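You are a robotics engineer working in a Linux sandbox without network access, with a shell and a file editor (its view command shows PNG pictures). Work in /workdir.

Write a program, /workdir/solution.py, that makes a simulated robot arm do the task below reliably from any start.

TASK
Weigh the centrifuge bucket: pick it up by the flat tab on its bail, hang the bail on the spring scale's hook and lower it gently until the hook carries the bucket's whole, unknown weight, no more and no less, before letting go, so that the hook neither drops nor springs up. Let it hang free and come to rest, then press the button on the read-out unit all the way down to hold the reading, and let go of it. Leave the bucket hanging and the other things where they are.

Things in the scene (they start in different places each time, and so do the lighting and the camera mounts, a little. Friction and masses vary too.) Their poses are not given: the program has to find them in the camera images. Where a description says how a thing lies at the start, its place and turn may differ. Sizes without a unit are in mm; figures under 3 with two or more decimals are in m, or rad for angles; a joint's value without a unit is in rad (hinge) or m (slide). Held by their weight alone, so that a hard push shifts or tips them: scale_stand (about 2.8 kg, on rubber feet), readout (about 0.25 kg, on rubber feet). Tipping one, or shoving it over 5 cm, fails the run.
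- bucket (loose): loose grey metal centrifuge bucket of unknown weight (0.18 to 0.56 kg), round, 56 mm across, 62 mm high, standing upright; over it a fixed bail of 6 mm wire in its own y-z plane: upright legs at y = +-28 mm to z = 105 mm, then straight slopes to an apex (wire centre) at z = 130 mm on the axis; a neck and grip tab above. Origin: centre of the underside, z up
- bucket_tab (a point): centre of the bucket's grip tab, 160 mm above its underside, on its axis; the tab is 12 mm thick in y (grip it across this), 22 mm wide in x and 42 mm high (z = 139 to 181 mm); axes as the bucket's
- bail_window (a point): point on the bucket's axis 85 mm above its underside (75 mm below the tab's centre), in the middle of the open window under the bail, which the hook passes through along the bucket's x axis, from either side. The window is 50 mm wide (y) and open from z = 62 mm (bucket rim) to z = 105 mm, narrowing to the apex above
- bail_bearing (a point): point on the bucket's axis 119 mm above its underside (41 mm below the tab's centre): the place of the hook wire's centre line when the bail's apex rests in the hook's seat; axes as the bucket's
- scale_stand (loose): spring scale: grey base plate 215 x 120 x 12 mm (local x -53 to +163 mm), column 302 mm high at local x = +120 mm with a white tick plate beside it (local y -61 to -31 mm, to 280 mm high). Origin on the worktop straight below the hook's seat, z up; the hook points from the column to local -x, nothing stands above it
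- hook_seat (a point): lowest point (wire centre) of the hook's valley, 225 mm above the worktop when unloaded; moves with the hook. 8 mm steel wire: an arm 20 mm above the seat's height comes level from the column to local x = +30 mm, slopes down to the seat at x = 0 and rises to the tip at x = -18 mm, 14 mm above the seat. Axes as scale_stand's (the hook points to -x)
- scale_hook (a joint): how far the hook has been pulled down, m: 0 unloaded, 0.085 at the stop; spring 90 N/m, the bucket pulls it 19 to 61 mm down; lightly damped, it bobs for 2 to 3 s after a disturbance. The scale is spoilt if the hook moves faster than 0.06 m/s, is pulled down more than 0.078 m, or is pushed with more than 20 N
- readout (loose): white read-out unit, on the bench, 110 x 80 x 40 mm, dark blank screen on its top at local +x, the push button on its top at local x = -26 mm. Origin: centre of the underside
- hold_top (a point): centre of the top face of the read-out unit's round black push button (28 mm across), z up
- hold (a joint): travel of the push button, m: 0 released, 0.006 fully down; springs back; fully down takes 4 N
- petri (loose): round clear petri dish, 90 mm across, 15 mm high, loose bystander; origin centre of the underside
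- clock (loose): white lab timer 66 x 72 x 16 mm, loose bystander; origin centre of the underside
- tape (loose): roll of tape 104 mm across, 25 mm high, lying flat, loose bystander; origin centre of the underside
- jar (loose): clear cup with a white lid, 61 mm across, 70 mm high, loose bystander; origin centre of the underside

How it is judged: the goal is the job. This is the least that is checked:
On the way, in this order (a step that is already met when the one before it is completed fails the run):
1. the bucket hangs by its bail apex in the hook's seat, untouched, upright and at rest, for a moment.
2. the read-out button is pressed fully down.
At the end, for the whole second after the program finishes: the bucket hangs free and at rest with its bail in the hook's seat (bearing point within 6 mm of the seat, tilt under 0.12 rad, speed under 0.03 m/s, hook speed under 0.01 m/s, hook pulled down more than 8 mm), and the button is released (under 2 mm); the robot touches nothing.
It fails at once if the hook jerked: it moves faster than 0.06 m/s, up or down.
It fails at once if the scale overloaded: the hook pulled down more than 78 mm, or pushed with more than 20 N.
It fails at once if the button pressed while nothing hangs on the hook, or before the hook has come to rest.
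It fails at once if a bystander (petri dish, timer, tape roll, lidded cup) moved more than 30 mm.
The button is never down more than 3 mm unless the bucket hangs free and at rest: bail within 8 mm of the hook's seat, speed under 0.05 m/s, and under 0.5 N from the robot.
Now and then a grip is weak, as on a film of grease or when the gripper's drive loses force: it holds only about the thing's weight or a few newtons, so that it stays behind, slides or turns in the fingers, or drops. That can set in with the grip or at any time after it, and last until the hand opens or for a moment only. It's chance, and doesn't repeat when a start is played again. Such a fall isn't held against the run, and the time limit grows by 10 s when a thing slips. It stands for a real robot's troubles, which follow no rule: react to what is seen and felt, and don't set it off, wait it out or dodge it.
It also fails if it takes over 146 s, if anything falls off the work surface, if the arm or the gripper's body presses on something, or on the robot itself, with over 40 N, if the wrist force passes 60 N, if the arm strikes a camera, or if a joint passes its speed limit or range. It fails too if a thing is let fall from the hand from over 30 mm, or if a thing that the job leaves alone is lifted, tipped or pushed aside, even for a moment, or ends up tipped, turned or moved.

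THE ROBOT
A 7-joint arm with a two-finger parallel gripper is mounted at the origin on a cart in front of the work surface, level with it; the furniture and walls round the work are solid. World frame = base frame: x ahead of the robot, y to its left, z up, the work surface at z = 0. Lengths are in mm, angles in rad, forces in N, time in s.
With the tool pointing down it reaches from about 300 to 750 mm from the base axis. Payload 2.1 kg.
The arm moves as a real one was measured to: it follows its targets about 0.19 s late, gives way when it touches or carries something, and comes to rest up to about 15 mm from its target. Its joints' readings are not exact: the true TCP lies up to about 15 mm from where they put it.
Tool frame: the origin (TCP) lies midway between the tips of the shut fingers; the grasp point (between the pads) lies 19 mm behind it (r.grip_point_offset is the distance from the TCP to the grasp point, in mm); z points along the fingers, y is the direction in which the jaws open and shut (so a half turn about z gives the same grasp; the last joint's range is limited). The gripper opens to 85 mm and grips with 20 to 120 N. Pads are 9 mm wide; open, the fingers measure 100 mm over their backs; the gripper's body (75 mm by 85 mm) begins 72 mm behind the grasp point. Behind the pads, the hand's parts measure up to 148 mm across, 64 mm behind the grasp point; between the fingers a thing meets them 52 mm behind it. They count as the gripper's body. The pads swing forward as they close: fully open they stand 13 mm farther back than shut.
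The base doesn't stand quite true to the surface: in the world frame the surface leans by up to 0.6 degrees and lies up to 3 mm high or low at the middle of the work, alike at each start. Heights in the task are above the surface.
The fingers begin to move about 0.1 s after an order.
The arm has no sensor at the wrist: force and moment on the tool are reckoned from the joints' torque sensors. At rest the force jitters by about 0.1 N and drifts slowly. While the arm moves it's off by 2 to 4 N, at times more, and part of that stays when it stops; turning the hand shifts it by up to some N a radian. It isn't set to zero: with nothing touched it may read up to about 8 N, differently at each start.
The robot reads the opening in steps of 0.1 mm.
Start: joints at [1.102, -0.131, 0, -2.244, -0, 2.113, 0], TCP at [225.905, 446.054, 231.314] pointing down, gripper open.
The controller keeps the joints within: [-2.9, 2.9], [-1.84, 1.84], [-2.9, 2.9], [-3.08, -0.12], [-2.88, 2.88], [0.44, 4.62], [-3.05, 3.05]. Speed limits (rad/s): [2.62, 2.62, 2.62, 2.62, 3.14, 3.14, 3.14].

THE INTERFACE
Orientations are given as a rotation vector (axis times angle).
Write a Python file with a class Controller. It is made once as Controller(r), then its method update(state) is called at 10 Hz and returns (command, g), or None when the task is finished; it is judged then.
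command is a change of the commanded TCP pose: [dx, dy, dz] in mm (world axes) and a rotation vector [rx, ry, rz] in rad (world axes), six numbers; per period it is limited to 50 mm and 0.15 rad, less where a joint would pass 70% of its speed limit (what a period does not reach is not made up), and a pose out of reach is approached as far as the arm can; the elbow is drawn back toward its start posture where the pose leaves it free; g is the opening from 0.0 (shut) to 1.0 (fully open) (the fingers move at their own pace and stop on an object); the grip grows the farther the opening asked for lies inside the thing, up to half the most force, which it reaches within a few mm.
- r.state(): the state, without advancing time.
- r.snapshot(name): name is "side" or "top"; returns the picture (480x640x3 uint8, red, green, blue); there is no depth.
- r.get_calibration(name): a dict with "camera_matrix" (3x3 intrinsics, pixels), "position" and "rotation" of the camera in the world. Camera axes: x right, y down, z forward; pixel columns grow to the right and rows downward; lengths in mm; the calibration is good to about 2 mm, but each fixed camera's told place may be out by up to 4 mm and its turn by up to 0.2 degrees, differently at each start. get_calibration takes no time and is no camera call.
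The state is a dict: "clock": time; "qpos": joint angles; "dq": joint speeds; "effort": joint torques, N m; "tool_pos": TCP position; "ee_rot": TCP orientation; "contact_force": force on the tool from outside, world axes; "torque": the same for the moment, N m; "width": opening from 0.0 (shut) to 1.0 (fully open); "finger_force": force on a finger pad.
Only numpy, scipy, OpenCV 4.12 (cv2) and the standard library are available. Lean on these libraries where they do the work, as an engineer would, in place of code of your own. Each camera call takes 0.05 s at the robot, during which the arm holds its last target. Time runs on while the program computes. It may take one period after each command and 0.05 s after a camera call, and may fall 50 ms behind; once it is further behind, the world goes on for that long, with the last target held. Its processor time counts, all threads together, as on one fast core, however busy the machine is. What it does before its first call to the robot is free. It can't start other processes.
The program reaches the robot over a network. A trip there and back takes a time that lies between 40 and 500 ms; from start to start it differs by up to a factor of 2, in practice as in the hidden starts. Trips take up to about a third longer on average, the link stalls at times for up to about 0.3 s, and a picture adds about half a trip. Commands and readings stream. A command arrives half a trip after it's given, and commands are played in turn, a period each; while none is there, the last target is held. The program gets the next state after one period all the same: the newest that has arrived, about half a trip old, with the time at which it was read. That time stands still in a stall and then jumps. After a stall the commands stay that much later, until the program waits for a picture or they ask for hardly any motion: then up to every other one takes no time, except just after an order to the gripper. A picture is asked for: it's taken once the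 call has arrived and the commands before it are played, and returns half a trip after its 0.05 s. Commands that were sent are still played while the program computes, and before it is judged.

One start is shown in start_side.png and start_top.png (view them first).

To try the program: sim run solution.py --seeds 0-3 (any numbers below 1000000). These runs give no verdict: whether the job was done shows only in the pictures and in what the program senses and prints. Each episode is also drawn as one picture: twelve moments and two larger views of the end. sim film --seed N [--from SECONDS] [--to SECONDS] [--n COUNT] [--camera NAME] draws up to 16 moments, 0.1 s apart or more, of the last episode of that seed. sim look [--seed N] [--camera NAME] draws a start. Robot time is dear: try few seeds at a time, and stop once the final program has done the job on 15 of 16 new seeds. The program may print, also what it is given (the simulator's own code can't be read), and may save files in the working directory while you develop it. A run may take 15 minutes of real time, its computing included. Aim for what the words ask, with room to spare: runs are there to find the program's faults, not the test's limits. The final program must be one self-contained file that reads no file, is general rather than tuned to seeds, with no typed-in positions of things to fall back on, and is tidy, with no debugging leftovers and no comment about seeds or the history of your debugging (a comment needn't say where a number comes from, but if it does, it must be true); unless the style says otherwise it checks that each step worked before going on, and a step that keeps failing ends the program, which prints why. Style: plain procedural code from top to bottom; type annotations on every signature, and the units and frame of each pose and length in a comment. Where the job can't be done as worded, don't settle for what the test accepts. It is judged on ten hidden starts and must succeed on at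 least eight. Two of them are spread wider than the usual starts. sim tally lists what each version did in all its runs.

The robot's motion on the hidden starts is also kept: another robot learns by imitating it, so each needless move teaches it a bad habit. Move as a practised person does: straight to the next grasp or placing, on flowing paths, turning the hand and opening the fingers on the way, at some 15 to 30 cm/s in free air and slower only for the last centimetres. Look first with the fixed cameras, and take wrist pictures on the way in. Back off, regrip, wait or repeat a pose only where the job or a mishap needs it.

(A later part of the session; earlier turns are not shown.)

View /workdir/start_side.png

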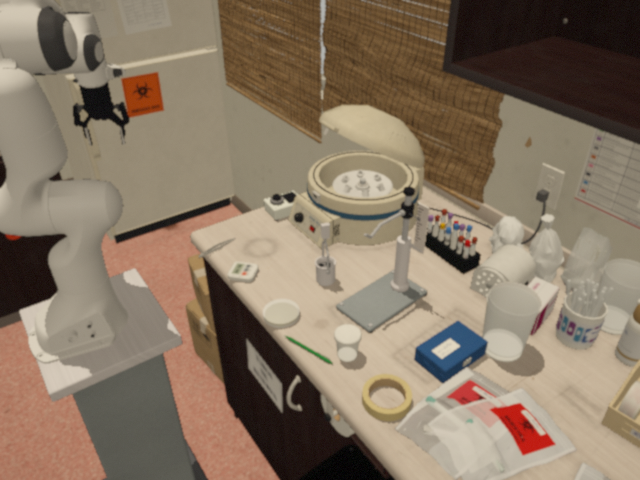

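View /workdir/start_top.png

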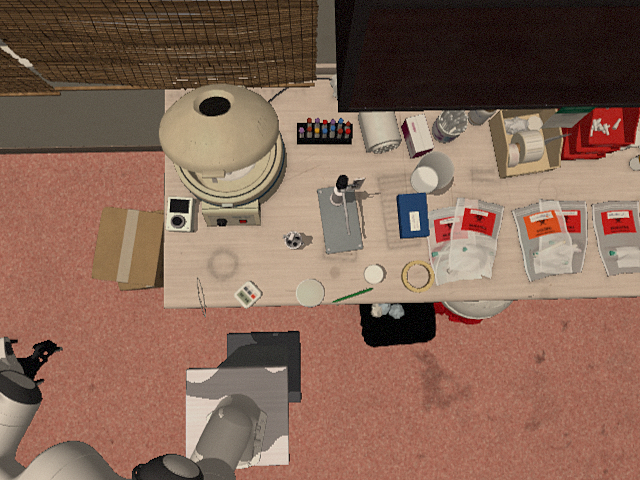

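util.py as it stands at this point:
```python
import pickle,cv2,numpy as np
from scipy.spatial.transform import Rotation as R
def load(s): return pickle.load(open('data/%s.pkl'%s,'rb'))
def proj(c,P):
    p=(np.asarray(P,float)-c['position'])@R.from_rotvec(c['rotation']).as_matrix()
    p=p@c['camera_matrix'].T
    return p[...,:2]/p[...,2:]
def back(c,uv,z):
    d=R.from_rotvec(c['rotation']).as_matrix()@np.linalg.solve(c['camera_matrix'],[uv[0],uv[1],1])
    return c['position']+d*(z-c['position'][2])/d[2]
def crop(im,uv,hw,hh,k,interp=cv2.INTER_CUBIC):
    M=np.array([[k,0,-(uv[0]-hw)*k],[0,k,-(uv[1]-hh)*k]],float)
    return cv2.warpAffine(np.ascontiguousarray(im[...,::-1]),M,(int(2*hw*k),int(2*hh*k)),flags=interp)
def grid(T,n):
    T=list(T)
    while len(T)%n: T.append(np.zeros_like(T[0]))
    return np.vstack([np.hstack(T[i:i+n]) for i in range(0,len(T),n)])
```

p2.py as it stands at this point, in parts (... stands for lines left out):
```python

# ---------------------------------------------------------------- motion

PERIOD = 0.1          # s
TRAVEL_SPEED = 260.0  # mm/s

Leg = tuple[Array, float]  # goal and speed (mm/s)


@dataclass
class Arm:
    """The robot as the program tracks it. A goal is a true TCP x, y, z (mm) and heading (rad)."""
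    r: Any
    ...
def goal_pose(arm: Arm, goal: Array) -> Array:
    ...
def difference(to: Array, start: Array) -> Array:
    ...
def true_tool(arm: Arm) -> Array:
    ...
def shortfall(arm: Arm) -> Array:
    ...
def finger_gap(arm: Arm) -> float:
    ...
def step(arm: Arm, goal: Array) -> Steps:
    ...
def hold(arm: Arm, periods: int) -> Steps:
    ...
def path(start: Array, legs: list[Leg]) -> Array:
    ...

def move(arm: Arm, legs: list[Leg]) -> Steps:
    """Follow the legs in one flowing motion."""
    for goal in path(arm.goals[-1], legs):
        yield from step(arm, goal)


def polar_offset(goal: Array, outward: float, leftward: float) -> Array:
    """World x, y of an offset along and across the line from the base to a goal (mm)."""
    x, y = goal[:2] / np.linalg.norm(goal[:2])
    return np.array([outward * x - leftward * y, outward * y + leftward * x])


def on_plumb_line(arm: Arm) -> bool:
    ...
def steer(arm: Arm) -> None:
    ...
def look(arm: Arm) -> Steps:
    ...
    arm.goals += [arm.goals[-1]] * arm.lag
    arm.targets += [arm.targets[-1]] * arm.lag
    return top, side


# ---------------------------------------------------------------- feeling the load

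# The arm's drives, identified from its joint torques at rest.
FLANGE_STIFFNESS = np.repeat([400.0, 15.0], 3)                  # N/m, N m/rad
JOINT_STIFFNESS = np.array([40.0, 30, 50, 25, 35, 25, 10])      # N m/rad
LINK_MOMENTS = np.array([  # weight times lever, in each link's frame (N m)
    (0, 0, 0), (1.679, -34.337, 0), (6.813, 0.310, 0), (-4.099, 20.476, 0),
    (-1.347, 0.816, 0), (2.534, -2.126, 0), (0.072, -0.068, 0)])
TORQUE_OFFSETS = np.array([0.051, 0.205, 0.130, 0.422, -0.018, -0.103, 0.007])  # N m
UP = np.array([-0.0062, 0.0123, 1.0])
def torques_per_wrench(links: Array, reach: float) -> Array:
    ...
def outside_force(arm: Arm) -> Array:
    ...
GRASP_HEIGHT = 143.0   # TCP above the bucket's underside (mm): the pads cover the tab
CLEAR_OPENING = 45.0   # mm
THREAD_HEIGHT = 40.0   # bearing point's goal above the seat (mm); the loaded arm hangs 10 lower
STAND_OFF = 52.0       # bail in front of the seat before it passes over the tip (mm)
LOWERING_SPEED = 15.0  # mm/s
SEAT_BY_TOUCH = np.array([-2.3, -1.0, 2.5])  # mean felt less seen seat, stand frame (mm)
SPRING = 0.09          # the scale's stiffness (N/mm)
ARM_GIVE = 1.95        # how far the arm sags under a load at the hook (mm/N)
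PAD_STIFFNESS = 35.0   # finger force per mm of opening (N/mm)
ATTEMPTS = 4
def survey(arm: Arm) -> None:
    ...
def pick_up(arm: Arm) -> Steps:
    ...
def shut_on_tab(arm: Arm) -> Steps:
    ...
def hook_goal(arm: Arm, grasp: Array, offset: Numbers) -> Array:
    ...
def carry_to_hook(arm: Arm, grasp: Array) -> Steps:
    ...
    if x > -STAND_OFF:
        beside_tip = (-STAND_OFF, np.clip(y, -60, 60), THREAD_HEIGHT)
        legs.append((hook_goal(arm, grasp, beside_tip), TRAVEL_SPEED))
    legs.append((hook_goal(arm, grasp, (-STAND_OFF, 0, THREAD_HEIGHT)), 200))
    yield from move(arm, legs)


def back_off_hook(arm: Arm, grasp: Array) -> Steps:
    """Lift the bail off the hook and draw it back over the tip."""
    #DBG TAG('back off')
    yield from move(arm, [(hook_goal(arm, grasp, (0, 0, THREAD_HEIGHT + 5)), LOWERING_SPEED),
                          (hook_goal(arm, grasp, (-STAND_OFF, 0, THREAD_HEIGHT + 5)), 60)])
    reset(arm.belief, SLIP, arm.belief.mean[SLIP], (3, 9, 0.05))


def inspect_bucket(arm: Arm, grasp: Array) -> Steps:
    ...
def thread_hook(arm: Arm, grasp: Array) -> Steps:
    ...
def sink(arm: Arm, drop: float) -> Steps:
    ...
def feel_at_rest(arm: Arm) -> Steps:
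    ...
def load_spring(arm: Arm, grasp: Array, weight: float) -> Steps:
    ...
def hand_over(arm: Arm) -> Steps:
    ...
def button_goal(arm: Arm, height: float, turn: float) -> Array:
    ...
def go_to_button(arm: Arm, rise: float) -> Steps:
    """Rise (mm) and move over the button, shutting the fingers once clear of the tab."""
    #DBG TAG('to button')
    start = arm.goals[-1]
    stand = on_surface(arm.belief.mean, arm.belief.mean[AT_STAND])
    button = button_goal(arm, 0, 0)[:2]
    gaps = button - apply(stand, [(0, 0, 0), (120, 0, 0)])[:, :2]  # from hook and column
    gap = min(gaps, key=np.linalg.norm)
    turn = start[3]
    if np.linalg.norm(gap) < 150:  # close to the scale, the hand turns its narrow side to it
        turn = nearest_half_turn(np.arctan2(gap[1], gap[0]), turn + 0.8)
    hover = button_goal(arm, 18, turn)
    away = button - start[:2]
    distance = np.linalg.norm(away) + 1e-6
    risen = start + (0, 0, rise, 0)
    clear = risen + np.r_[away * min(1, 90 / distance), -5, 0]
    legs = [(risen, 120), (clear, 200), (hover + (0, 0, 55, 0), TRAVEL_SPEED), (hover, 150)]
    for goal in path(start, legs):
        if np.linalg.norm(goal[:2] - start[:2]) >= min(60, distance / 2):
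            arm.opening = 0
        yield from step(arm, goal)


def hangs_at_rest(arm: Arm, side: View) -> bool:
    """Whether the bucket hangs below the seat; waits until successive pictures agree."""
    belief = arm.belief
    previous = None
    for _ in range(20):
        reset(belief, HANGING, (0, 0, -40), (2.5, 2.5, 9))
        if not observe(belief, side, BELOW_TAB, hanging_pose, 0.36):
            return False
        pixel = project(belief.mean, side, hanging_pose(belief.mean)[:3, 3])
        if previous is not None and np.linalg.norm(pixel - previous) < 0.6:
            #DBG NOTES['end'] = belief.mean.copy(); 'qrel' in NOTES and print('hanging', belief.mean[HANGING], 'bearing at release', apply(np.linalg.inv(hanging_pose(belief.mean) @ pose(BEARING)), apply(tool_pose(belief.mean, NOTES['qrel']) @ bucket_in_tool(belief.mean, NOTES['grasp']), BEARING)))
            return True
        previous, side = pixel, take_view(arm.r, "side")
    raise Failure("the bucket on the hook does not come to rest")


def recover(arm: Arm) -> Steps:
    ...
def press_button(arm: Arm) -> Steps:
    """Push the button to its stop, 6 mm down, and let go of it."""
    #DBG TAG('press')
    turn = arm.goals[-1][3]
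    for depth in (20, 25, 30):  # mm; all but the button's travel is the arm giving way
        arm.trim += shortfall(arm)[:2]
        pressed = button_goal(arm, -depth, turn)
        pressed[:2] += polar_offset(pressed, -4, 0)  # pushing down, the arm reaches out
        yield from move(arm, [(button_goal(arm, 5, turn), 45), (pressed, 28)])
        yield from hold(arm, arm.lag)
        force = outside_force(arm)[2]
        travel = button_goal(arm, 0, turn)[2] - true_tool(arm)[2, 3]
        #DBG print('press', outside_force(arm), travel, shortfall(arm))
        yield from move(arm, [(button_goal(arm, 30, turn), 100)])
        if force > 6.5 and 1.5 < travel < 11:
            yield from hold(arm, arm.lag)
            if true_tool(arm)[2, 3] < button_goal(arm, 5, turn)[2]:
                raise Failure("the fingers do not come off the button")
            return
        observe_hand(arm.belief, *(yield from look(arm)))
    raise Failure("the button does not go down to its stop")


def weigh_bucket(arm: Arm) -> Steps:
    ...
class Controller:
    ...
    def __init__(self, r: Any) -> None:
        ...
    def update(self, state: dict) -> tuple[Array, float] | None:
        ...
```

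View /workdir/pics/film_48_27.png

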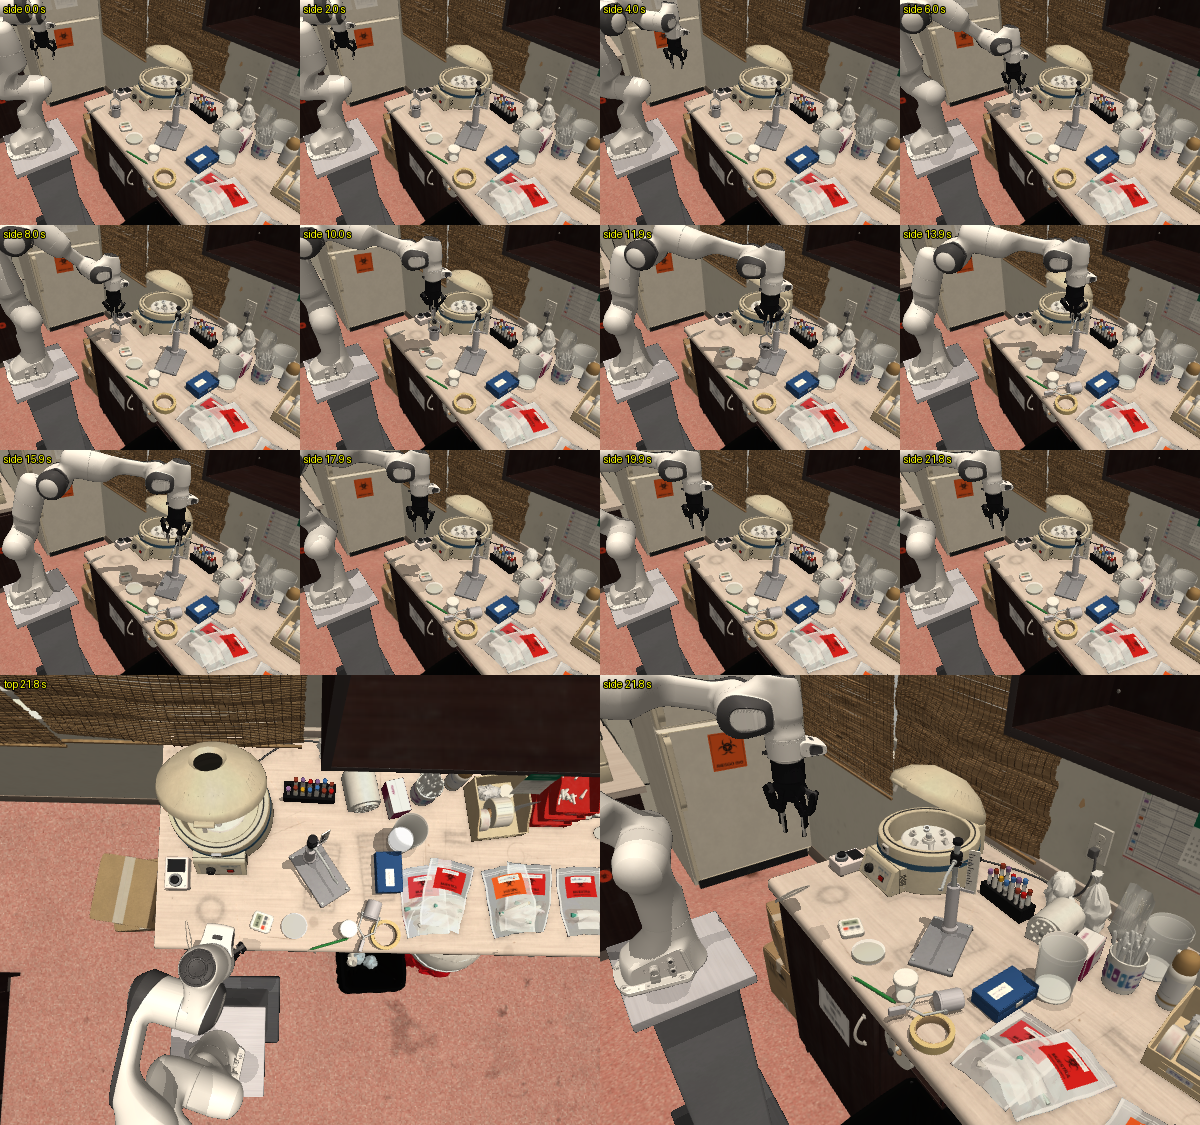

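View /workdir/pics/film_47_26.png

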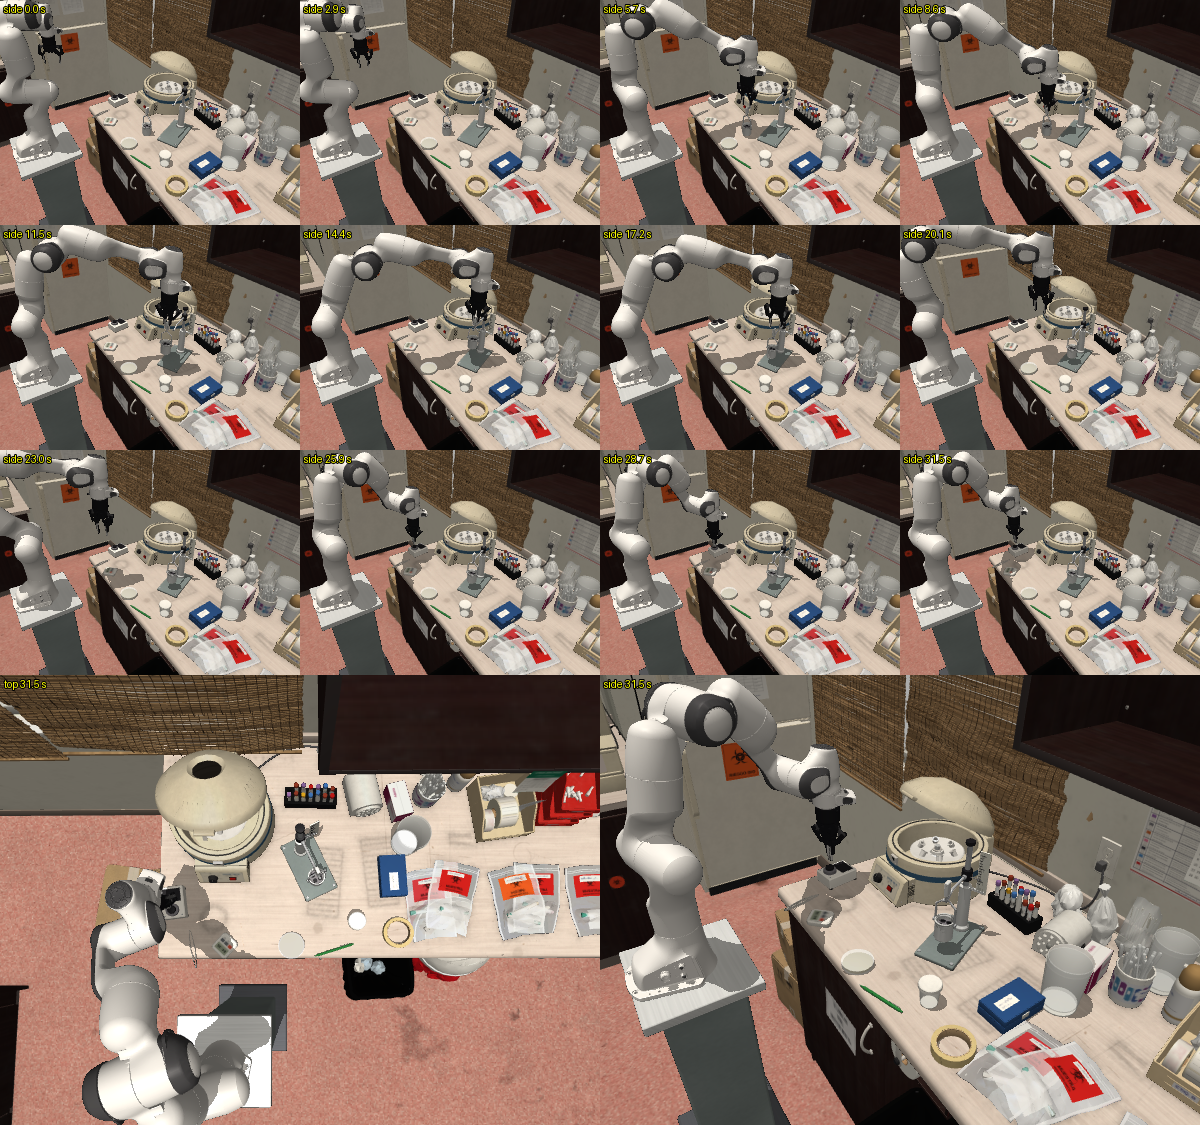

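```bash
cd /workdir; python3 - <<'E'
from util import *
d=load(10); print(d.keys()); T=[]
for n,c0 in (('top',(640,30,60)),('side',(640,30,80))):
    c=d[n+'_cal']; uv=proj(c,c0); k=5; im=crop(d[n],uv,90,90,k)
    def P(p): return tuple(((proj(c,p)-uv+90)*k).round().astype(int).tolist())
    a=np.linspace(0,6.3,60)
    for z,col in ((150,(0,0,255)),):
        for t in a: cv2.circle(im,P((775+125*np.cos(t),0+125*np.sin(t),z)),2,col,-1)
    for x in (550,600,650,700):
        for y in (-100,-50,0,50,100,150): cv2.circle(im,P((x,y,0)),3,(0,160,0),-1)
    for z in (50,100,150,200): cv2.circle(im,P((650,0,z)),3,(255,0,0),-1)
    T.append(im)
cv2.imwrite('z.png',grid(T,2))
import glob
for f in sorted(glob.glob('data/[ef]_*.pkl')):
    d=pickle.load(open(f,'rb'));T={n:k for k,n in d['tags']}
    if 'press' not in T: continue
    P=np.array([l['tool_pos'] for l in d['log'][T['press']:]]); low=P[P[:,2]<P[:,2].min()+3]; print(f,(low[-1]-low[0]).round(1),np.ptp(low[:,:2],axis=0).round(1))
E
```

View /workdir/z.png

```text
dict_keys(['st', 'side', 'side_cal', 'top', 'top_cal'])
data/e_20.pkl [ 0.9 -0.1 -0.7] [1.  0.1]
data/e_22.pkl [ 0.9  0.1 -0.8] [0.9 0.1]
data/e_23.pkl [ 0.5 -0.2 -1.5] [0.5 0.2]
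data/e_24.pkl [ 0.6  0.  -2.2] [0.7 0.1]
data/f_25.pkl [ 0.5 -0.1 -1.3] [0.5 0.1]
data/f_26.pkl [ 1.2  0.3 -0.4] [1.2 0.3]
```

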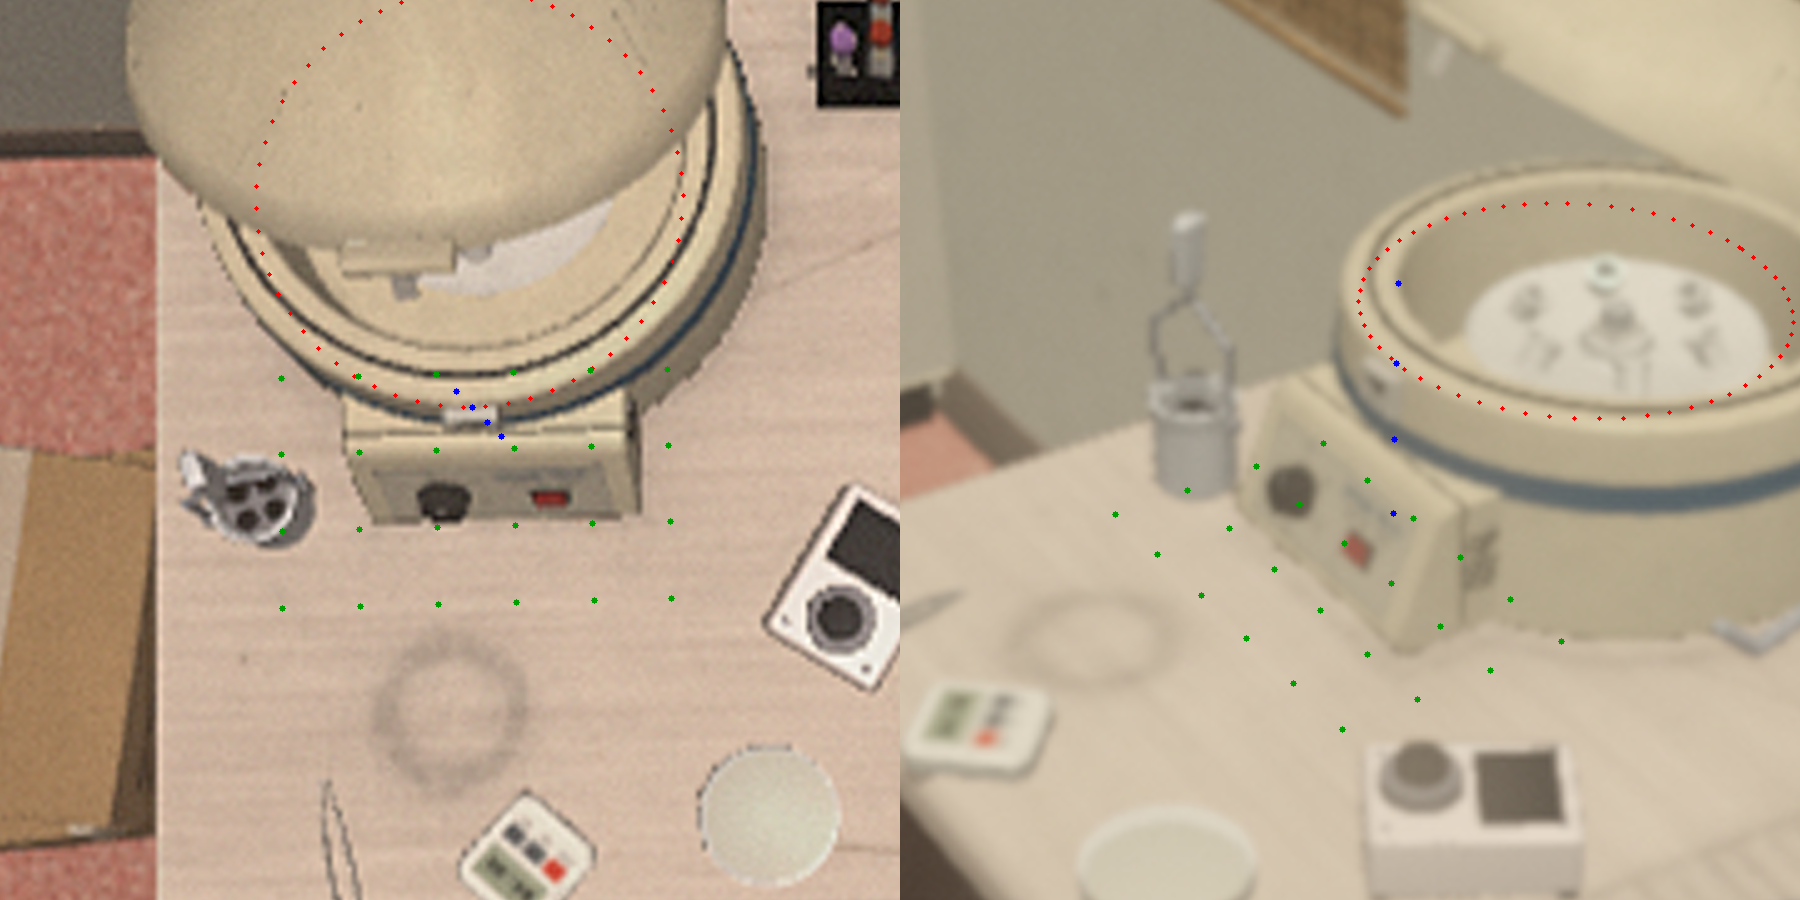

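```bash
cd /workdir; python3 - <<'E'
from util import *
d=load(10); ct,cs=d['top_cal'],d['side_cal']; u=proj(ct,(640,30,60))-90+np.array([400,262])/5
c0=(720,30,280); uv=proj(cs,c0); k=5; im=crop(d['side'],uv,110,90,k)
for z in range(150,500,50):
    p=back(ct,u,z); q=tuple(((proj(cs,p)-uv+(110,90))*k).round().astype(int).tolist()); cv2.circle(im,q,4,(0,0,255),-1); cv2.putText(im,str(p.round()),q,0,.5,(0,0,0))
cv2.imwrite('z.png',im)
E
```

View /workdir/z.png

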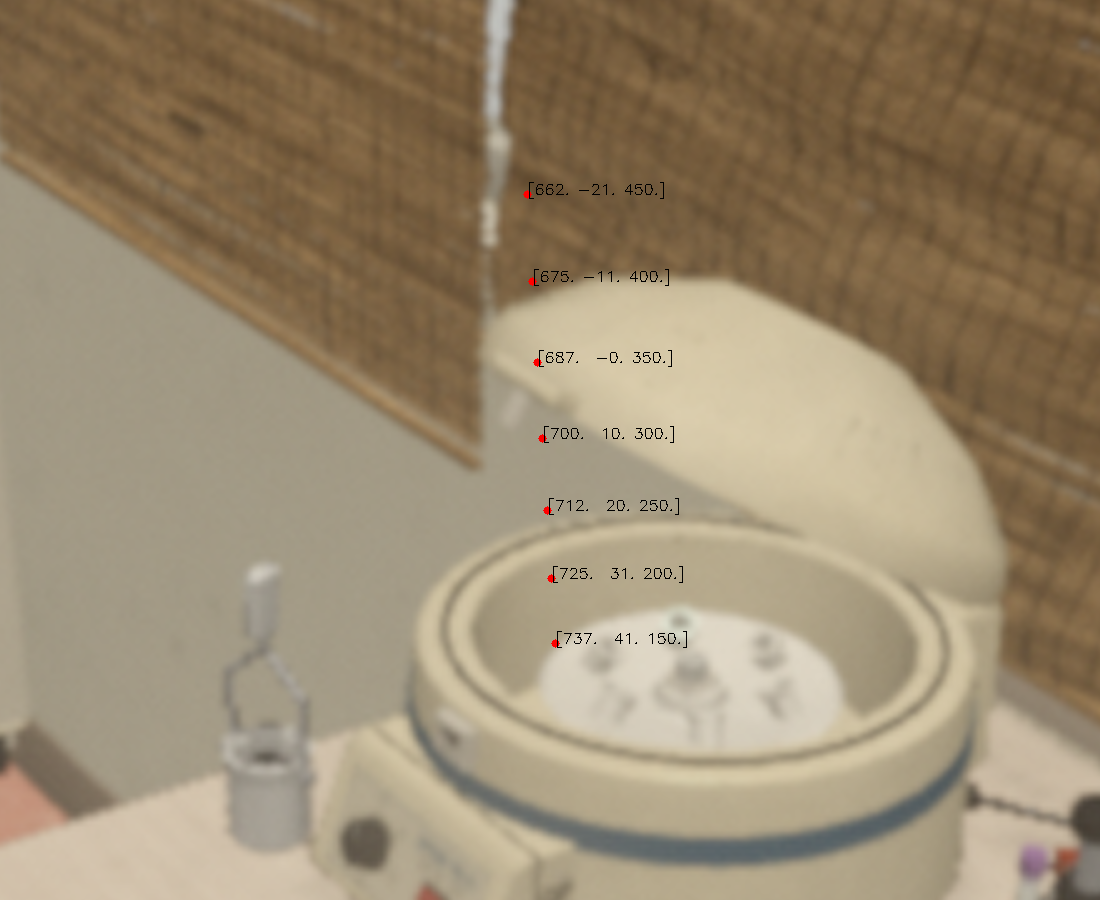

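```bash
cd /workdir; python3 - <<'E'
s=open('p2.py').read()
s=s.replace('''def polar_offset(''','''def past_centrifuge(start: Array, end: Array) -> list[Leg]:
    """Legs from one goal to another that keep clear of the centrifuge at the back of the bench."""
    shares = (np.array([-110, 110]) - start[1]) / (end[1] - start[1] + 1e-9)  # its sides (y, mm)
    legs = []
    for share in sorted(shares):
        via = start + share * (end - start)
        if 0 < share < 1 and via[0] > FREE_DEPTH:
            legs.append((np.r_[FREE_DEPTH, via[1:]], TRAVEL_SPEED))
    return legs + [(end, TRAVEL_SPEED)]


def polar_offset(''')
s=s.replace('''TRAVEL_SPEED = 260.0  # mm/s
''','''TRAVEL_SPEED = 260.0  # mm/s
FREE_DEPTH = 560.0    # x up to which hand and bucket pass in front of the centrifuge (mm)
''')
a=s.index('    legs = [(arm.goals[-1] + (0, 0, 105, 0), 170)]'); b=s.index('def back_off_hook')
s=s[:a]+'''    lifted = arm.goals[-1] + (0, 0, 105, 0)
    ahead = [hook_goal(arm, grasp, (-STAND_OFF, 0, THREAD_HEIGHT))]
    if x + STAND_OFF > 0.45 * abs(y):  # the straight way would graze the hook
        ahead.insert(0, hook_goal(arm, grasp, (-55, np.clip(y, -65, 65), THREAD_HEIGHT)))
    yield from move(arm, [(lifted, 170), *past_centrifuge(lifted, ahead[0]), (ahead[-1], 200)])


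'''+s[b:]
s=s.replace("(clear, 200), (hover + (0, 0, 55, 0), TRAVEL_SPEED), (hover, 150)]","(clear, 200), *past_centrifuge(clear, hover + (0, 0, 55, 0)),\n            (hover, 150)]")
s=s.replace('''        pressed = button_goal(arm, -depth, turn)
        pressed[:2] += polar_offset(pressed, -4, 0)  # pushing down, the arm reaches out
        yield from move(arm, [(button_goal(arm, 5, turn), 45), (pressed, 28)])
''','''        yield from move(arm, [(button_goal(arm, 5, turn), 45),
                              (button_goal(arm, -depth, turn), 28)])
''')
s=s.replace('STAND_OFF = 85.0 ','STAND_OFF = 90.0 ').replace('hanging_pose, 0.36)','hanging_pose)')
s=s.replace("# The arm's drives, identified from its joint torques at rest.","# A model of the arm's drives, fitted to its joint torques at rest.")
open('p2.py','w').write(s)
E
cat p1.py p2.py | grep -v '#DBG' > solution.py; awk 'length>100{print FILENAME": "FNR}' solution.py; python3 -m pyflakes solution.py 2>&1 | head; sed -n '/- motion/,$p' solution.py
```

```text
solution.py:961:47: undefined name 'grasp'
# ---------------------------------------------------------------- motion

PERIOD = 0.1          # s
TRAVEL_SPEED = 260.0  # mm/s
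FREE_DEPTH = 560.0    # x up to which hand and bucket pass in front of the centrifuge (mm)

Leg = tuple[Array, float]  # goal and speed (mm/s)


@dataclass
class Arm:
    """The robot as the program tracks it. A goal is a true TCP x, y, z (mm) and heading (rad)."""
    r: Any
    reading: dict
    targets: list[Array]          # the commanded tool pose of each period so far
    goals: list[Array]            # the goal of each period so far
    belief: Belief = field(default_factory=Belief)
    opening: float = MAX_OPENING  # commanded (mm)
    misread: Array = field(default_factory=lambda: np.zeros(6))  # reported less true (mm, rad)
    trim: Array = field(default_factory=lambda: np.zeros(2))     # x, y against friction (mm)
    lag: int = 7                  # periods from a command to the reading that shows it
    stale: int = 0                # periods for which the reading has not been renewed
    loaded: bool = False          # the tab should be between the fingers


def goal_pose(arm: Arm, goal: Array) -> Array:
    """True pose of the tool at a goal, pointing square at the surface."""
    lean = np.r_[arm.belief.mean[SURFACE][1:], 0]
    return pose(goal[:3], lean) @ pose(rotvec=(0, 0, goal[3])) @ pose(rotvec=(np.pi, 0, 0))


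def difference(to: Array, start: Array) -> Array:
    """Shift (mm) and turn (rad) from one pose to another, in world axes."""
    turn = Rotation.from_matrix(to[:3, :3] @ start[:3, :3].T).as_rotvec()
    return np.r_[to[:3, 3] - start[:3, 3], turn]


def true_tool(arm: Arm) -> Array:
    """True tool pose at the newest reading."""
    return tool_pose(arm.belief.mean, arm.reading["qpos"])


def shortfall(arm: Arm) -> Array:
    """From the true TCP to the goal that it should have reached by now (mm)."""
    return arm.goals[-arm.lag - arm.stale][:3] - true_tool(arm)[:3, 3]


def finger_gap(arm: Arm) -> float:
    """Measured opening (mm)."""
    return arm.reading["width"] * MAX_OPENING


def step(arm: Arm, goal: Array) -> Steps:
    """Command a goal for one period."""
    if arm.loaded and finger_gap(arm) < 6:
        arm.loaded = False
        raise Mishap("the tab slid out of the fingers")
    reported = pose(arm.reading["tool_pos"], arm.reading["ee_rot"])
    arm.misread += 0.4 * (difference(reported, true_tool(arm)) - arm.misread)
    target = goal_pose(arm, goal)
    target[:3, 3] += arm.misread[:3] + np.r_[arm.trim, 0]
    target[:3, :3] = pose(rotvec=arm.misread[3:])[:3, :3] @ target[:3, :3]
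    arm.targets.append(target)
    arm.goals.append(goal)
    yield difference(target, arm.targets[-2])


def hold(arm: Arm, periods: int) -> Steps:
    """Keep the present goal."""
    for _ in range(periods):
        yield from step(arm, arm.goals[-1])


def path(start: Array, legs: list[Leg]) -> Array:
    """Goals for each period along the legs, with rounded corners and ends."""
    corners = np.array([start] + [goal for goal, _ in legs])
    moves = np.diff(corners, axis=0)
    durations = np.maximum(np.linalg.norm(moves[:, :3], axis=1) / [speed for _, speed in legs],
                           np.abs(moves[:, 3]) / 1.1)
    times = np.r_[0, np.cumsum(durations + 1e-6)]
    ticks = np.arange(-PERIOD, times[-1] + 3 * PERIOD, PERIOD)
    goals = np.array([np.interp(ticks, times, column) for column in corners.T]).T
    return uniform_filter1d(goals, 5, axis=0, mode="nearest")


def move(arm: Arm, legs: list[Leg]) -> Steps:
    """Follow the legs in one flowing motion."""
    for goal in path(arm.goals[-1], legs):
        yield from step(arm, goal)


def past_centrifuge(start: Array, end: Array) -> list[Leg]:
    """Legs from one goal to another that keep clear of the centrifuge at the back of the bench."""
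    shares = (np.array([-110, 110]) - start[1]) / (end[1] - start[1] + 1e-9)  # its sides (y, mm)
    legs = []
    for share in sorted(shares):
        via = start + share * (end - start)
        if 0 < share < 1 and via[0] > FREE_DEPTH:
            legs.append((np.r_[FREE_DEPTH, via[1:]], TRAVEL_SPEED))
    return legs + [(end, TRAVEL_SPEED)]


def polar_offset(goal: Array, outward: float, leftward: float) -> Array:
    """World x, y of an offset along and across the line from the base to a goal (mm)."""
    x, y = goal[:2] / np.linalg.norm(goal[:2])
    return np.array([outward * x - leftward * y, outward * y + leftward * x])


def on_plumb_line(arm: Arm) -> bool:
    """Whether the newest reading is fresh and was made well into a vertical motion."""
    recent = np.array(arm.goals[-arm.lag - 3:])
    return not arm.stale and bool(np.ptp(recent[:, :2], axis=0).max() < 1.5)


def steer(arm: Arm) -> None:
    """Trim away a share of the arm's level error."""
    arm.trim = np.clip(arm.trim + 0.5 / arm.lag * shortfall(arm)[:2], -15, 15)


def look(arm: Arm) -> Steps:
    """Let the arm stop and return the top and side views."""
    yield from hold(arm, 3)
    top, side = take_view(arm.r, "top"), take_view(arm.r, "side")
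    arm.reading, arm.stale = side.reading, 0
    arm.goals += [arm.goals[-1]] * arm.lag
    arm.targets += [arm.targets[-1]] * arm.lag
    return top, side


# ---------------------------------------------------------------- feeling the load

# A model of the arm's drives, fitted to its joint torques at rest.
FLANGE_STIFFNESS = np.repeat([400.0, 15.0], 3)                  # N/m, N m/rad
JOINT_STIFFNESS = np.array([40.0, 30, 50, 25, 35, 25, 10])      # N m/rad
LINK_MOMENTS = np.array([  # weight times lever, in each link's frame (N m)
    (0, 0, 0), (1.679, -34.337, 0), (6.813, 0.310, 0), (-4.099, 20.476, 0),
    (-1.347, 0.816, 0), (2.534, -2.126, 0), (0.072, -0.068, 0)])
TORQUE_OFFSETS = np.array([0.051, 0.205, 0.130, 0.422, -0.018, -0.103, 0.007])  # N m
UP = np.array([-0.0062, 0.0123, 1.0])


def torques_per_wrench(links: Array, reach: float) -> Array:
    """7x6 matrix from a force (N) and moment (N m) at a reach (mm) along the last link."""
    axes = links[:, :3, 2]
    levers = (apply(links[-1], (0, 0, reach)) - links[:, :3, 3]) / 1000
    return np.hstack([np.cross(axes, levers), axes])


def outside_force(arm: Arm) -> Array:
    """Force on the hand and bucket from outside, weight included (N, world axes).

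    The force reading is off by newtons, but the joint torques share its error.
    Their sum, less what the drives exert against gravity and the tracking
    error, leaves the true force. It is good to about 0.1 N while the arm rests.
    """
    reading = arm.reading
    links = link_poses(reading["qpos"])
    flange, tcp, bail = (torques_per_wrench(links, reach) for reach in (107, 298.4, 322))
    behind = difference(arm.targets[-arm.lag - arm.stale], links[-1] @ TCP_IN_LAST_LINK)
    error = np.linalg.pinv(tcp.T) @ np.r_[behind[:3] / 1000, behind[3:]]
    tracking = flange @ (FLANGE_STIFFNESS * (error @ flange)) + JOINT_STIFFNESS * error
    moments = np.einsum("nij,nj->ni", links[:, :3, :3], LINK_MOMENTS)
    gravity = np.cross(links[:, :3, 2], np.cumsum(moments[::-1], axis=0)[::-1]) @ UP
    sensed = reading["effort"] + flange @ np.r_[reading["contact_force"], reading["torque"]]
    elbow = JOINT_STIFFNESS * null_space(tcp.T)[:, 0]  # its tracking error is unknown
    torques = sensed - TORQUE_OFFSETS - gravity - tracking
    return np.linalg.lstsq(np.c_[bail[:, :3], elbow], torques, rcond=None)[0][:3]


# ---------------------------------------------------------------- the job

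GRASP_HEIGHT = 143.0   # TCP above the bucket's underside (mm): the pads cover the tab
CLEAR_OPENING = 45.0   # mm
THREAD_HEIGHT = 43.0   # bearing point's goal above the seat (mm); the loaded arm hangs 10 lower
STAND_OFF = 90.0       # bail in front of the seat, clear of the base plate, before threading (mm)
LOWERING_SPEED = 15.0  # mm/s
SEAT_BY_TOUCH = np.array([-1.7, -1.8, 3.5])  # mean felt less seen seat, stand frame (mm)
SPRING = 0.09          # the scale's stiffness (N/mm)
ARM_GIVE = 1.95        # how far the arm sags under a load at the hook (mm/N)
PAD_STIFFNESS = 35.0   # finger force per mm of opening (N/mm)
ATTEMPTS = 4


def survey(arm: Arm) -> None:
    """Find the things and the hand in the fixed cameras, and time the link."""
    for _ in range(2):
        asked = arm.r.state()["clock"]
        top, side = take_view(arm.r, "top"), take_view(arm.r, "side")
        trip = ((side.reading["clock"] - asked) / 2 - 0.05) / 1.5
        arm.lag = round((np.clip(trip, 0.04, 0.6) + 0.36) / PERIOD)
        arm.belief = Belief()
        if find_fixtures(arm.belief, top, side) and find_bucket(arm.belief, top, side):
            if any([observe_gripper(arm.belief, view) for view in (side, top)]):
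                return
    raise Failure("the bucket, the scale, the read-out unit or the hand is not to be seen")


def pick_up(arm: Arm) -> Steps:
    """Go down over the tab and grip it. Returns the joint angles at the grasp (rad)."""
    state = arm.belief.mean
    between = (arm.goals[-1][3] + 3 * state[AT_STAND][2]) / 4
    turn = state[AT_BUCKET][2] = nearest_half_turn(state[AT_BUCKET][2], between)
    grasp = np.r_[apply(standing_pose(state), (0, 0, GRASP_HEIGHT)), turn]
    legs = [(grasp + (0, 0, height, 0), speed)
            for height, speed in ((90, TRAVEL_SPEED), (50, 140), (25, 60), (0, 28))]
    arm.opening = CLEAR_OPENING
    arm.trim = polar_offset(grasp, 3.6, 1.5)  # what friction takes on the way down
    goals = path(arm.goals[-1], legs)
    for index, goal in enumerate([*goals, *[grasp] * arm.lag]):
        if index >= len(goals):
            arm.opening += (16 - CLEAR_OPENING) / arm.lag
        yield from step(arm, goal)
        if on_plumb_line(arm) and goal[2] < grasp[2] + 50:
            steer(arm)
    yield from shut_on_tab(arm)
    arm.loaded = True
    return arm.reading["qpos"]


def shut_on_tab(arm: Arm) -> Steps:
    """Shut the fingers, anew if the grip comes out weak."""
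    for _ in range(3):
        for opening in (13, 11, 0):
            arm.opening = opening
            yield from hold(arm, 1)
        for waited in range(2 * arm.lag + 3):
            yield from hold(arm, 1)
            if waited >= arm.lag - 2 and arm.reading["finger_force"] > 35:
                break
        if not 8 < finger_gap(arm) < 14:
            raise Mishap("the fingers missed the tab")
        if arm.reading["finger_force"] > 35:
            return
        arm.opening = 25
        yield from hold(arm, 4)
    raise Mishap("the grip stays weak")


def hook_goal(arm: Arm, grasp: Array, offset: Numbers) -> Array:
    """Goal that puts the bearing point at an offset from the unloaded seat (stand frame, mm)."""
    state = arm.belief.mean
    stand = on_surface(state, state[AT_STAND])
    tool = goal_pose(arm, np.r_[0, 0, 0, heading(stand)])
    bearing = apply(tool @ bucket_in_tool(state, grasp), BEARING)
    return np.r_[apply(stand, SEAT + SEAT_BY_TOUCH + offset) - bearing, heading(stand)]


def carry_to_hook(arm: Arm, grasp: Array) -> Steps:
    """Lift the bucket and bring it in front of the hook."""
    reset(arm.belief, SLIP, 0, (1.5, 9, 0.025))
    stand = on_surface(arm.belief.mean, arm.belief.mean[AT_STAND])
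    x, y, _ = apply(np.linalg.inv(stand), arm.goals[-1][:3])
    lifted = arm.goals[-1] + (0, 0, 105, 0)
    ahead = [hook_goal(arm, grasp, (-STAND_OFF, 0, THREAD_HEIGHT))]
    if x + STAND_OFF > 0.45 * abs(y):  # the straight way would graze the hook
        ahead.insert(0, hook_goal(arm, grasp, (-55, np.clip(y, -65, 65), THREAD_HEIGHT)))
    yield from move(arm, [(lifted, 170), *past_centrifuge(lifted, ahead[0]), (ahead[-1], 200)])


def back_off_hook(arm: Arm, grasp: Array) -> Steps:
    """Lift the bail off the hook and draw it back over the tip."""
    yield from move(arm, [(hook_goal(arm, grasp, (0, 0, THREAD_HEIGHT + 5)), LOWERING_SPEED),
                          (hook_goal(arm, grasp, (-STAND_OFF, 0, THREAD_HEIGHT + 5)), 60)])
    reset(arm.belief, SLIP, arm.belief.mean[SLIP], (3, 9, 0.05))


def inspect_bucket(arm: Arm, grasp: Array) -> Steps:
    """See how the bucket sits in the hand. Returns its rough weight (N)."""
    belief = arm.belief
    for _ in range(3):
        top, side = yield from look(arm)
        observe_hand(belief, top, side)
        if observe(belief, side, BELOW_TAB, lambda s: tool_pose(s, side.reading["qpos"])
                   @ bucket_in_tool(s, grasp)):
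            return -outside_force(arm)[2]
        reset(belief, SLIP, (0, 10, 0), (4, 10, 0.08))
    yield from hold(arm, 1)
    raise Failure("the fingers hold something, but the bucket is not seen below them")


def thread_hook(arm: Arm, grasp: Array) -> Steps:
    """Pass the bail over the tip and sink until it is about to touch the seat."""
    over_seat = hook_goal(arm, grasp, (0, 0, THREAD_HEIGHT))
    seated = hook_goal(arm, grasp, (0, 0, 0))
    arm.trim = polar_offset(seated, 6.0, -2.0)  # what friction and the load take on the way down
    for goal in path(arm.goals[-1], [(over_seat, 100), (seated - (0, 0, 25, 0), LOWERING_SPEED)]):
        yield from step(arm, goal)
        if on_plumb_line(arm) and goal[2] < over_seat[2] - 10:
            steer(arm)
        if true_tool(arm)[2, 3] < seated[2] + 6 or goal[2] < seated[2] - 2:
            return


def sink(arm: Arm, drop: float) -> Steps:
    """Lower the goal (mm) for a period, giving way to any side force."""
    if not arm.stale:
        arm.trim += 1.2 / arm.lag * outside_force(arm)[:2].clip(-2, 2)
    arm.trim += polar_offset(arm.goals[-1], -0.04 * drop, 0)  # unloaded, the arm reaches out
    yield from step(arm, arm.goals[-1] - (0, 0, drop, 0))


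def feel_at_rest(arm: Arm) -> Steps:
    """Let the arm stop and return the mean force on the bail (N)."""
    forces, heights = [], []
    for waited in range(40):
        yield from sink(arm, 0)
        if not arm.stale:
            forces.append(outside_force(arm))
            heights.append(true_tool(arm)[2, 3])
            if waited >= arm.lag + 5 and np.ptp(heights[-4:]) < 0.5:
                break
    return np.mean(forces[-4:], axis=0)


def load_spring(arm: Arm, grasp: Array, weight: float) -> Steps:
    """Lower until the spring carries the bucket, of about this weight (N), and the hand nothing.

    The balance is approached from above: turning back flips the joints'
    friction, which pushes the bail sideways.
    """
    touch = hook_goal(arm, grasp, (0, 0, 0))[2]
    balance = touch - np.clip(weight, 1.5, 5.6) / SPRING
    felt = [balance] * 5  # where the force says the balance lies; rough while the arm moves
    while arm.goals[-1][2] > max(balance + 9, np.median(felt[-5:]) - 5):
        felt.append(min(true_tool(arm)[2, 3], touch) + outside_force(arm)[2] / SPRING)
        yield from sink(arm, LOWERING_SPEED * PERIOD)
    for rest in range(8):
        force = yield from feel_at_rest(arm)
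        if -0.13 < force[2] < 0.2 and (np.linalg.norm(force[:2]) < 0.8 or rest > 2):
            return
        if touch - true_tool(arm)[2, 3] - force[2] / SPRING > 72:
            raise Mishap("the hook does not take the weight")
        drop = -0.9 * force[2] * (1 / SPRING + ARM_GIVE)
        if force[2] >= 0.2:
            above = arm.goals[-1] + (0, 0, 18 - drop, 0)
            yield from move(arm, [(above, LOWERING_SPEED), (above - (0, 0, 12, 0), LOWERING_SPEED)])
        elif drop > 0:
            periods = int(drop / (LOWERING_SPEED * PERIOD)) + 2
            for _ in range(periods):
                yield from sink(arm, drop / periods)
    raise Mishap("the load in the hand does not come to nothing")


def hand_over(arm: Arm) -> Steps:
    """Ease the grip so slowly that any last trace of load slides onto the hook, then open."""
    arm.loaded = False
    arm.opening = 11.8  # mm: a light grip on the 12 mm tab
    for _ in range(3 * arm.lag):
        yield from hold(arm, 1)
        if arm.reading["finger_force"] < 20:
            break
    yield from hold(arm, 1)
    openings = [arm.opening] * 50
    least_rate = 0.5 / PAD_STIFFNESS  # mm/s
    while arm.opening < CLEAR_OPENING:
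        force = arm.reading["finger_force"]
        expected = force - PAD_STIFFNESS * (arm.opening - openings[-arm.lag - arm.stale])
        if expected < 1.5:
            least_rate = min(least_rate * np.interp(force, (0.05, 0.3), (2.2, 1.12)), 80)
        rate = max(1.8 * (expected - 0.4) / PAD_STIFFNESS, least_rate)
        arm.opening = min(arm.opening + rate * PERIOD, CLEAR_OPENING)
        openings.append(arm.opening)
        yield from hold(arm, 1)


def button_goal(arm: Arm, height: float, turn: float) -> Array:
    """Goal with the fingertips a height (mm) above the button's top, at a heading (rad)."""
    readout = on_surface(arm.belief.mean, arm.belief.mean[AT_READOUT])
    return np.r_[apply(readout, BUTTON + (0, 0, height)), turn]


def go_to_button(arm: Arm, rise: float) -> Steps:
    """Rise (mm) and move over the button, shutting the fingers once clear of the tab."""
    start = arm.goals[-1]
    stand = on_surface(arm.belief.mean, arm.belief.mean[AT_STAND])
    button = button_goal(arm, 0, 0)[:2]
    gaps = button - apply(stand, [(0, 0, 0), (120, 0, 0)])[:, :2]  # from hook and column
    gap = min(gaps, key=np.linalg.norm)
    turn = start[3]
    if np.linalg.norm(gap) < 150:  # close to the scale, the hand turns its narrow side to it
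        turn = nearest_half_turn(np.arctan2(gap[1], gap[0]), turn + 0.8)
    hover = button_goal(arm, 18, turn)
    away = button - start[:2]
    distance = np.linalg.norm(away) + 1e-6
    risen = start + (0, 0, rise, 0)
    clear = risen + np.r_[away * min(1, 90 / distance), -5, 0]
    legs = [(risen, 120), (clear, 200), *past_centrifuge(clear, hover + (0, 0, 55, 0)),
            (hover, 150)]
    for goal in path(start, legs):
        if np.linalg.norm(goal[:2] - start[:2]) >= min(60, distance / 2):
            arm.opening = 0
        yield from step(arm, goal)


def hangs_at_rest(arm: Arm, side: View) -> bool:
    """Whether the bucket hangs below the seat; waits until successive pictures agree."""
    belief = arm.belief
    previous = None
    for _ in range(20):
        reset(belief, HANGING, (0, 0, -40), (2.5, 2.5, 9))
        if not observe(belief, side, BELOW_TAB, hanging_pose):
            return False
        pixel = project(belief.mean, side, hanging_pose(belief.mean)[:3, 3])
        if previous is not None and np.linalg.norm(pixel - previous) < 0.6:
            return True
        previous, side = pixel, take_view(arm.r, "side")
    raise Failure("the bucket on the hook does not come to rest")


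def recover(arm: Arm) -> Steps:
    """Let go and see where the bucket is. Returns whether it hangs on the hook after all."""
    belief = arm.belief
    arm.opening = CLEAR_OPENING
    start = arm.goals[-1]
    yield from hold(arm, 2)
    yield from move(arm, [(np.r_[start[:2], max(start[2] + 10, 215), start[3]], 150)])
    _, side = yield from look(arm)
    reset(belief, AT_BUCKET, belief.mean[AT_BUCKET], (2, 2, 0.05))
    if observe(belief, side, BUCKET, standing_pose, 0.4):
        return False

    # Draw the hand back until it hides the bench from neither camera.
    azimuth = max(np.arctan2(start[1], start[0]), -0.2)
    aside = np.array([330 * np.cos(azimuth), 330 * np.sin(azimuth), 310, start[3]])
    yield from move(arm, [(np.r_[start[:2], 310, start[3]], 150), (aside, TRAVEL_SPEED)])
    top, side = yield from look(arm)
    if hangs_at_rest(arm, side):
        return True
    if not find_bucket(belief, top, side):
        raise Failure("the bucket neither hangs on the hook nor stands upright on the bench")
    stand = on_surface(belief.mean, belief.mean[AT_STAND])
    hook = apply(np.linalg.inv(standing_pose(belief.mean)) @ stand,
                 np.linspace((-22, 0, 235), (140, 0, 235), 20))
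    if np.any((np.abs(hook[:, 0]) < 42) & (np.abs(hook[:, 1]) < 78)):
        raise Failure("the bucket stands under the hook, where the hand cannot reach it")
    return False


def press_button(arm: Arm) -> Steps:
    """Push the button to its stop, 6 mm down, and let go of it."""
    turn = arm.goals[-1][3]
    for depth in (20, 25, 30):  # mm; all but the button's travel is the arm giving way
        arm.trim += shortfall(arm)[:2]
        yield from move(arm, [(button_goal(arm, 5, turn), 45),
                              (button_goal(arm, -depth, turn), 28)])
        yield from hold(arm, arm.lag)
        force = outside_force(arm)[2]
        travel = button_goal(arm, 0, turn)[2] - true_tool(arm)[2, 3]
        yield from move(arm, [(button_goal(arm, 30, turn), 100)])
        if force > 6.5 and 1.5 < travel < 11:
            yield from hold(arm, arm.lag)
            if true_tool(arm)[2, 3] < button_goal(arm, 5, turn)[2]:
                raise Failure("the fingers do not come off the button")
            return
        observe_hand(arm.belief, *(yield from look(arm)))
    raise Failure("the button does not go down to its stop")


def weigh_bucket(arm: Arm) -> Steps:
    """The whole job."""
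    survey(arm)
    for _ in range(ATTEMPTS):
        try:
            if arm.loaded:
                yield from back_off_hook(arm, grasp)
            else:
                grasp = yield from pick_up(arm)
                yield from carry_to_hook(arm, grasp)
            weight = yield from inspect_bucket(arm, grasp)
            yield from thread_hook(arm, grasp)
            yield from load_spring(arm, grasp, weight)
            yield from hand_over(arm)
            yield from go_to_button(arm, rise=70)
            top, side = yield from look(arm)
            observe_hand(arm.belief, top, side)
            if hangs_at_rest(arm, side):
                break
            raise Mishap("the bucket is not on the hook")
        except Mishap as mishap:
            print(f"Mishap: {mishap}.")
        if not arm.loaded and (yield from recover(arm)):
            yield from go_to_button(arm, rise=0)
            observe_hand(arm.belief, *(yield from look(arm)))
            break
    else:
        raise Failure(f"the bucket could not be hung in {ATTEMPTS} attempts")
    yield from press_button(arm)
    print(f"Done: the bucket pulls the hook down {-arm.belief.mean[HANGING][2]:.0f} mm.")


class Controller:
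    """Runs weigh_bucket one period at a time."""

    def __init__(self, r: Any) -> None:
        reading = r.state()
        start = pose(reading["tool_pos"], reading["ee_rot"])
        self.arm = Arm(r, reading, [start] * 50, [np.r_[start[:3, 3], heading(start)]] * 50)
        self.steps = weigh_bucket(self.arm)

    def update(self, state: dict) -> tuple[Array, float] | None:
        arm = self.arm
        if state["clock"] > arm.reading["clock"]:
            arm.reading, arm.stale = state, 0
        else:
            arm.stale = min(arm.stale + 1, 20)
        try:
            return next(self.steps), arm.opening / MAX_OPENING
        except StopIteration:
            return None
        except Failure as failure:
            print(f"Stopped: {failure}.")
            return None
```

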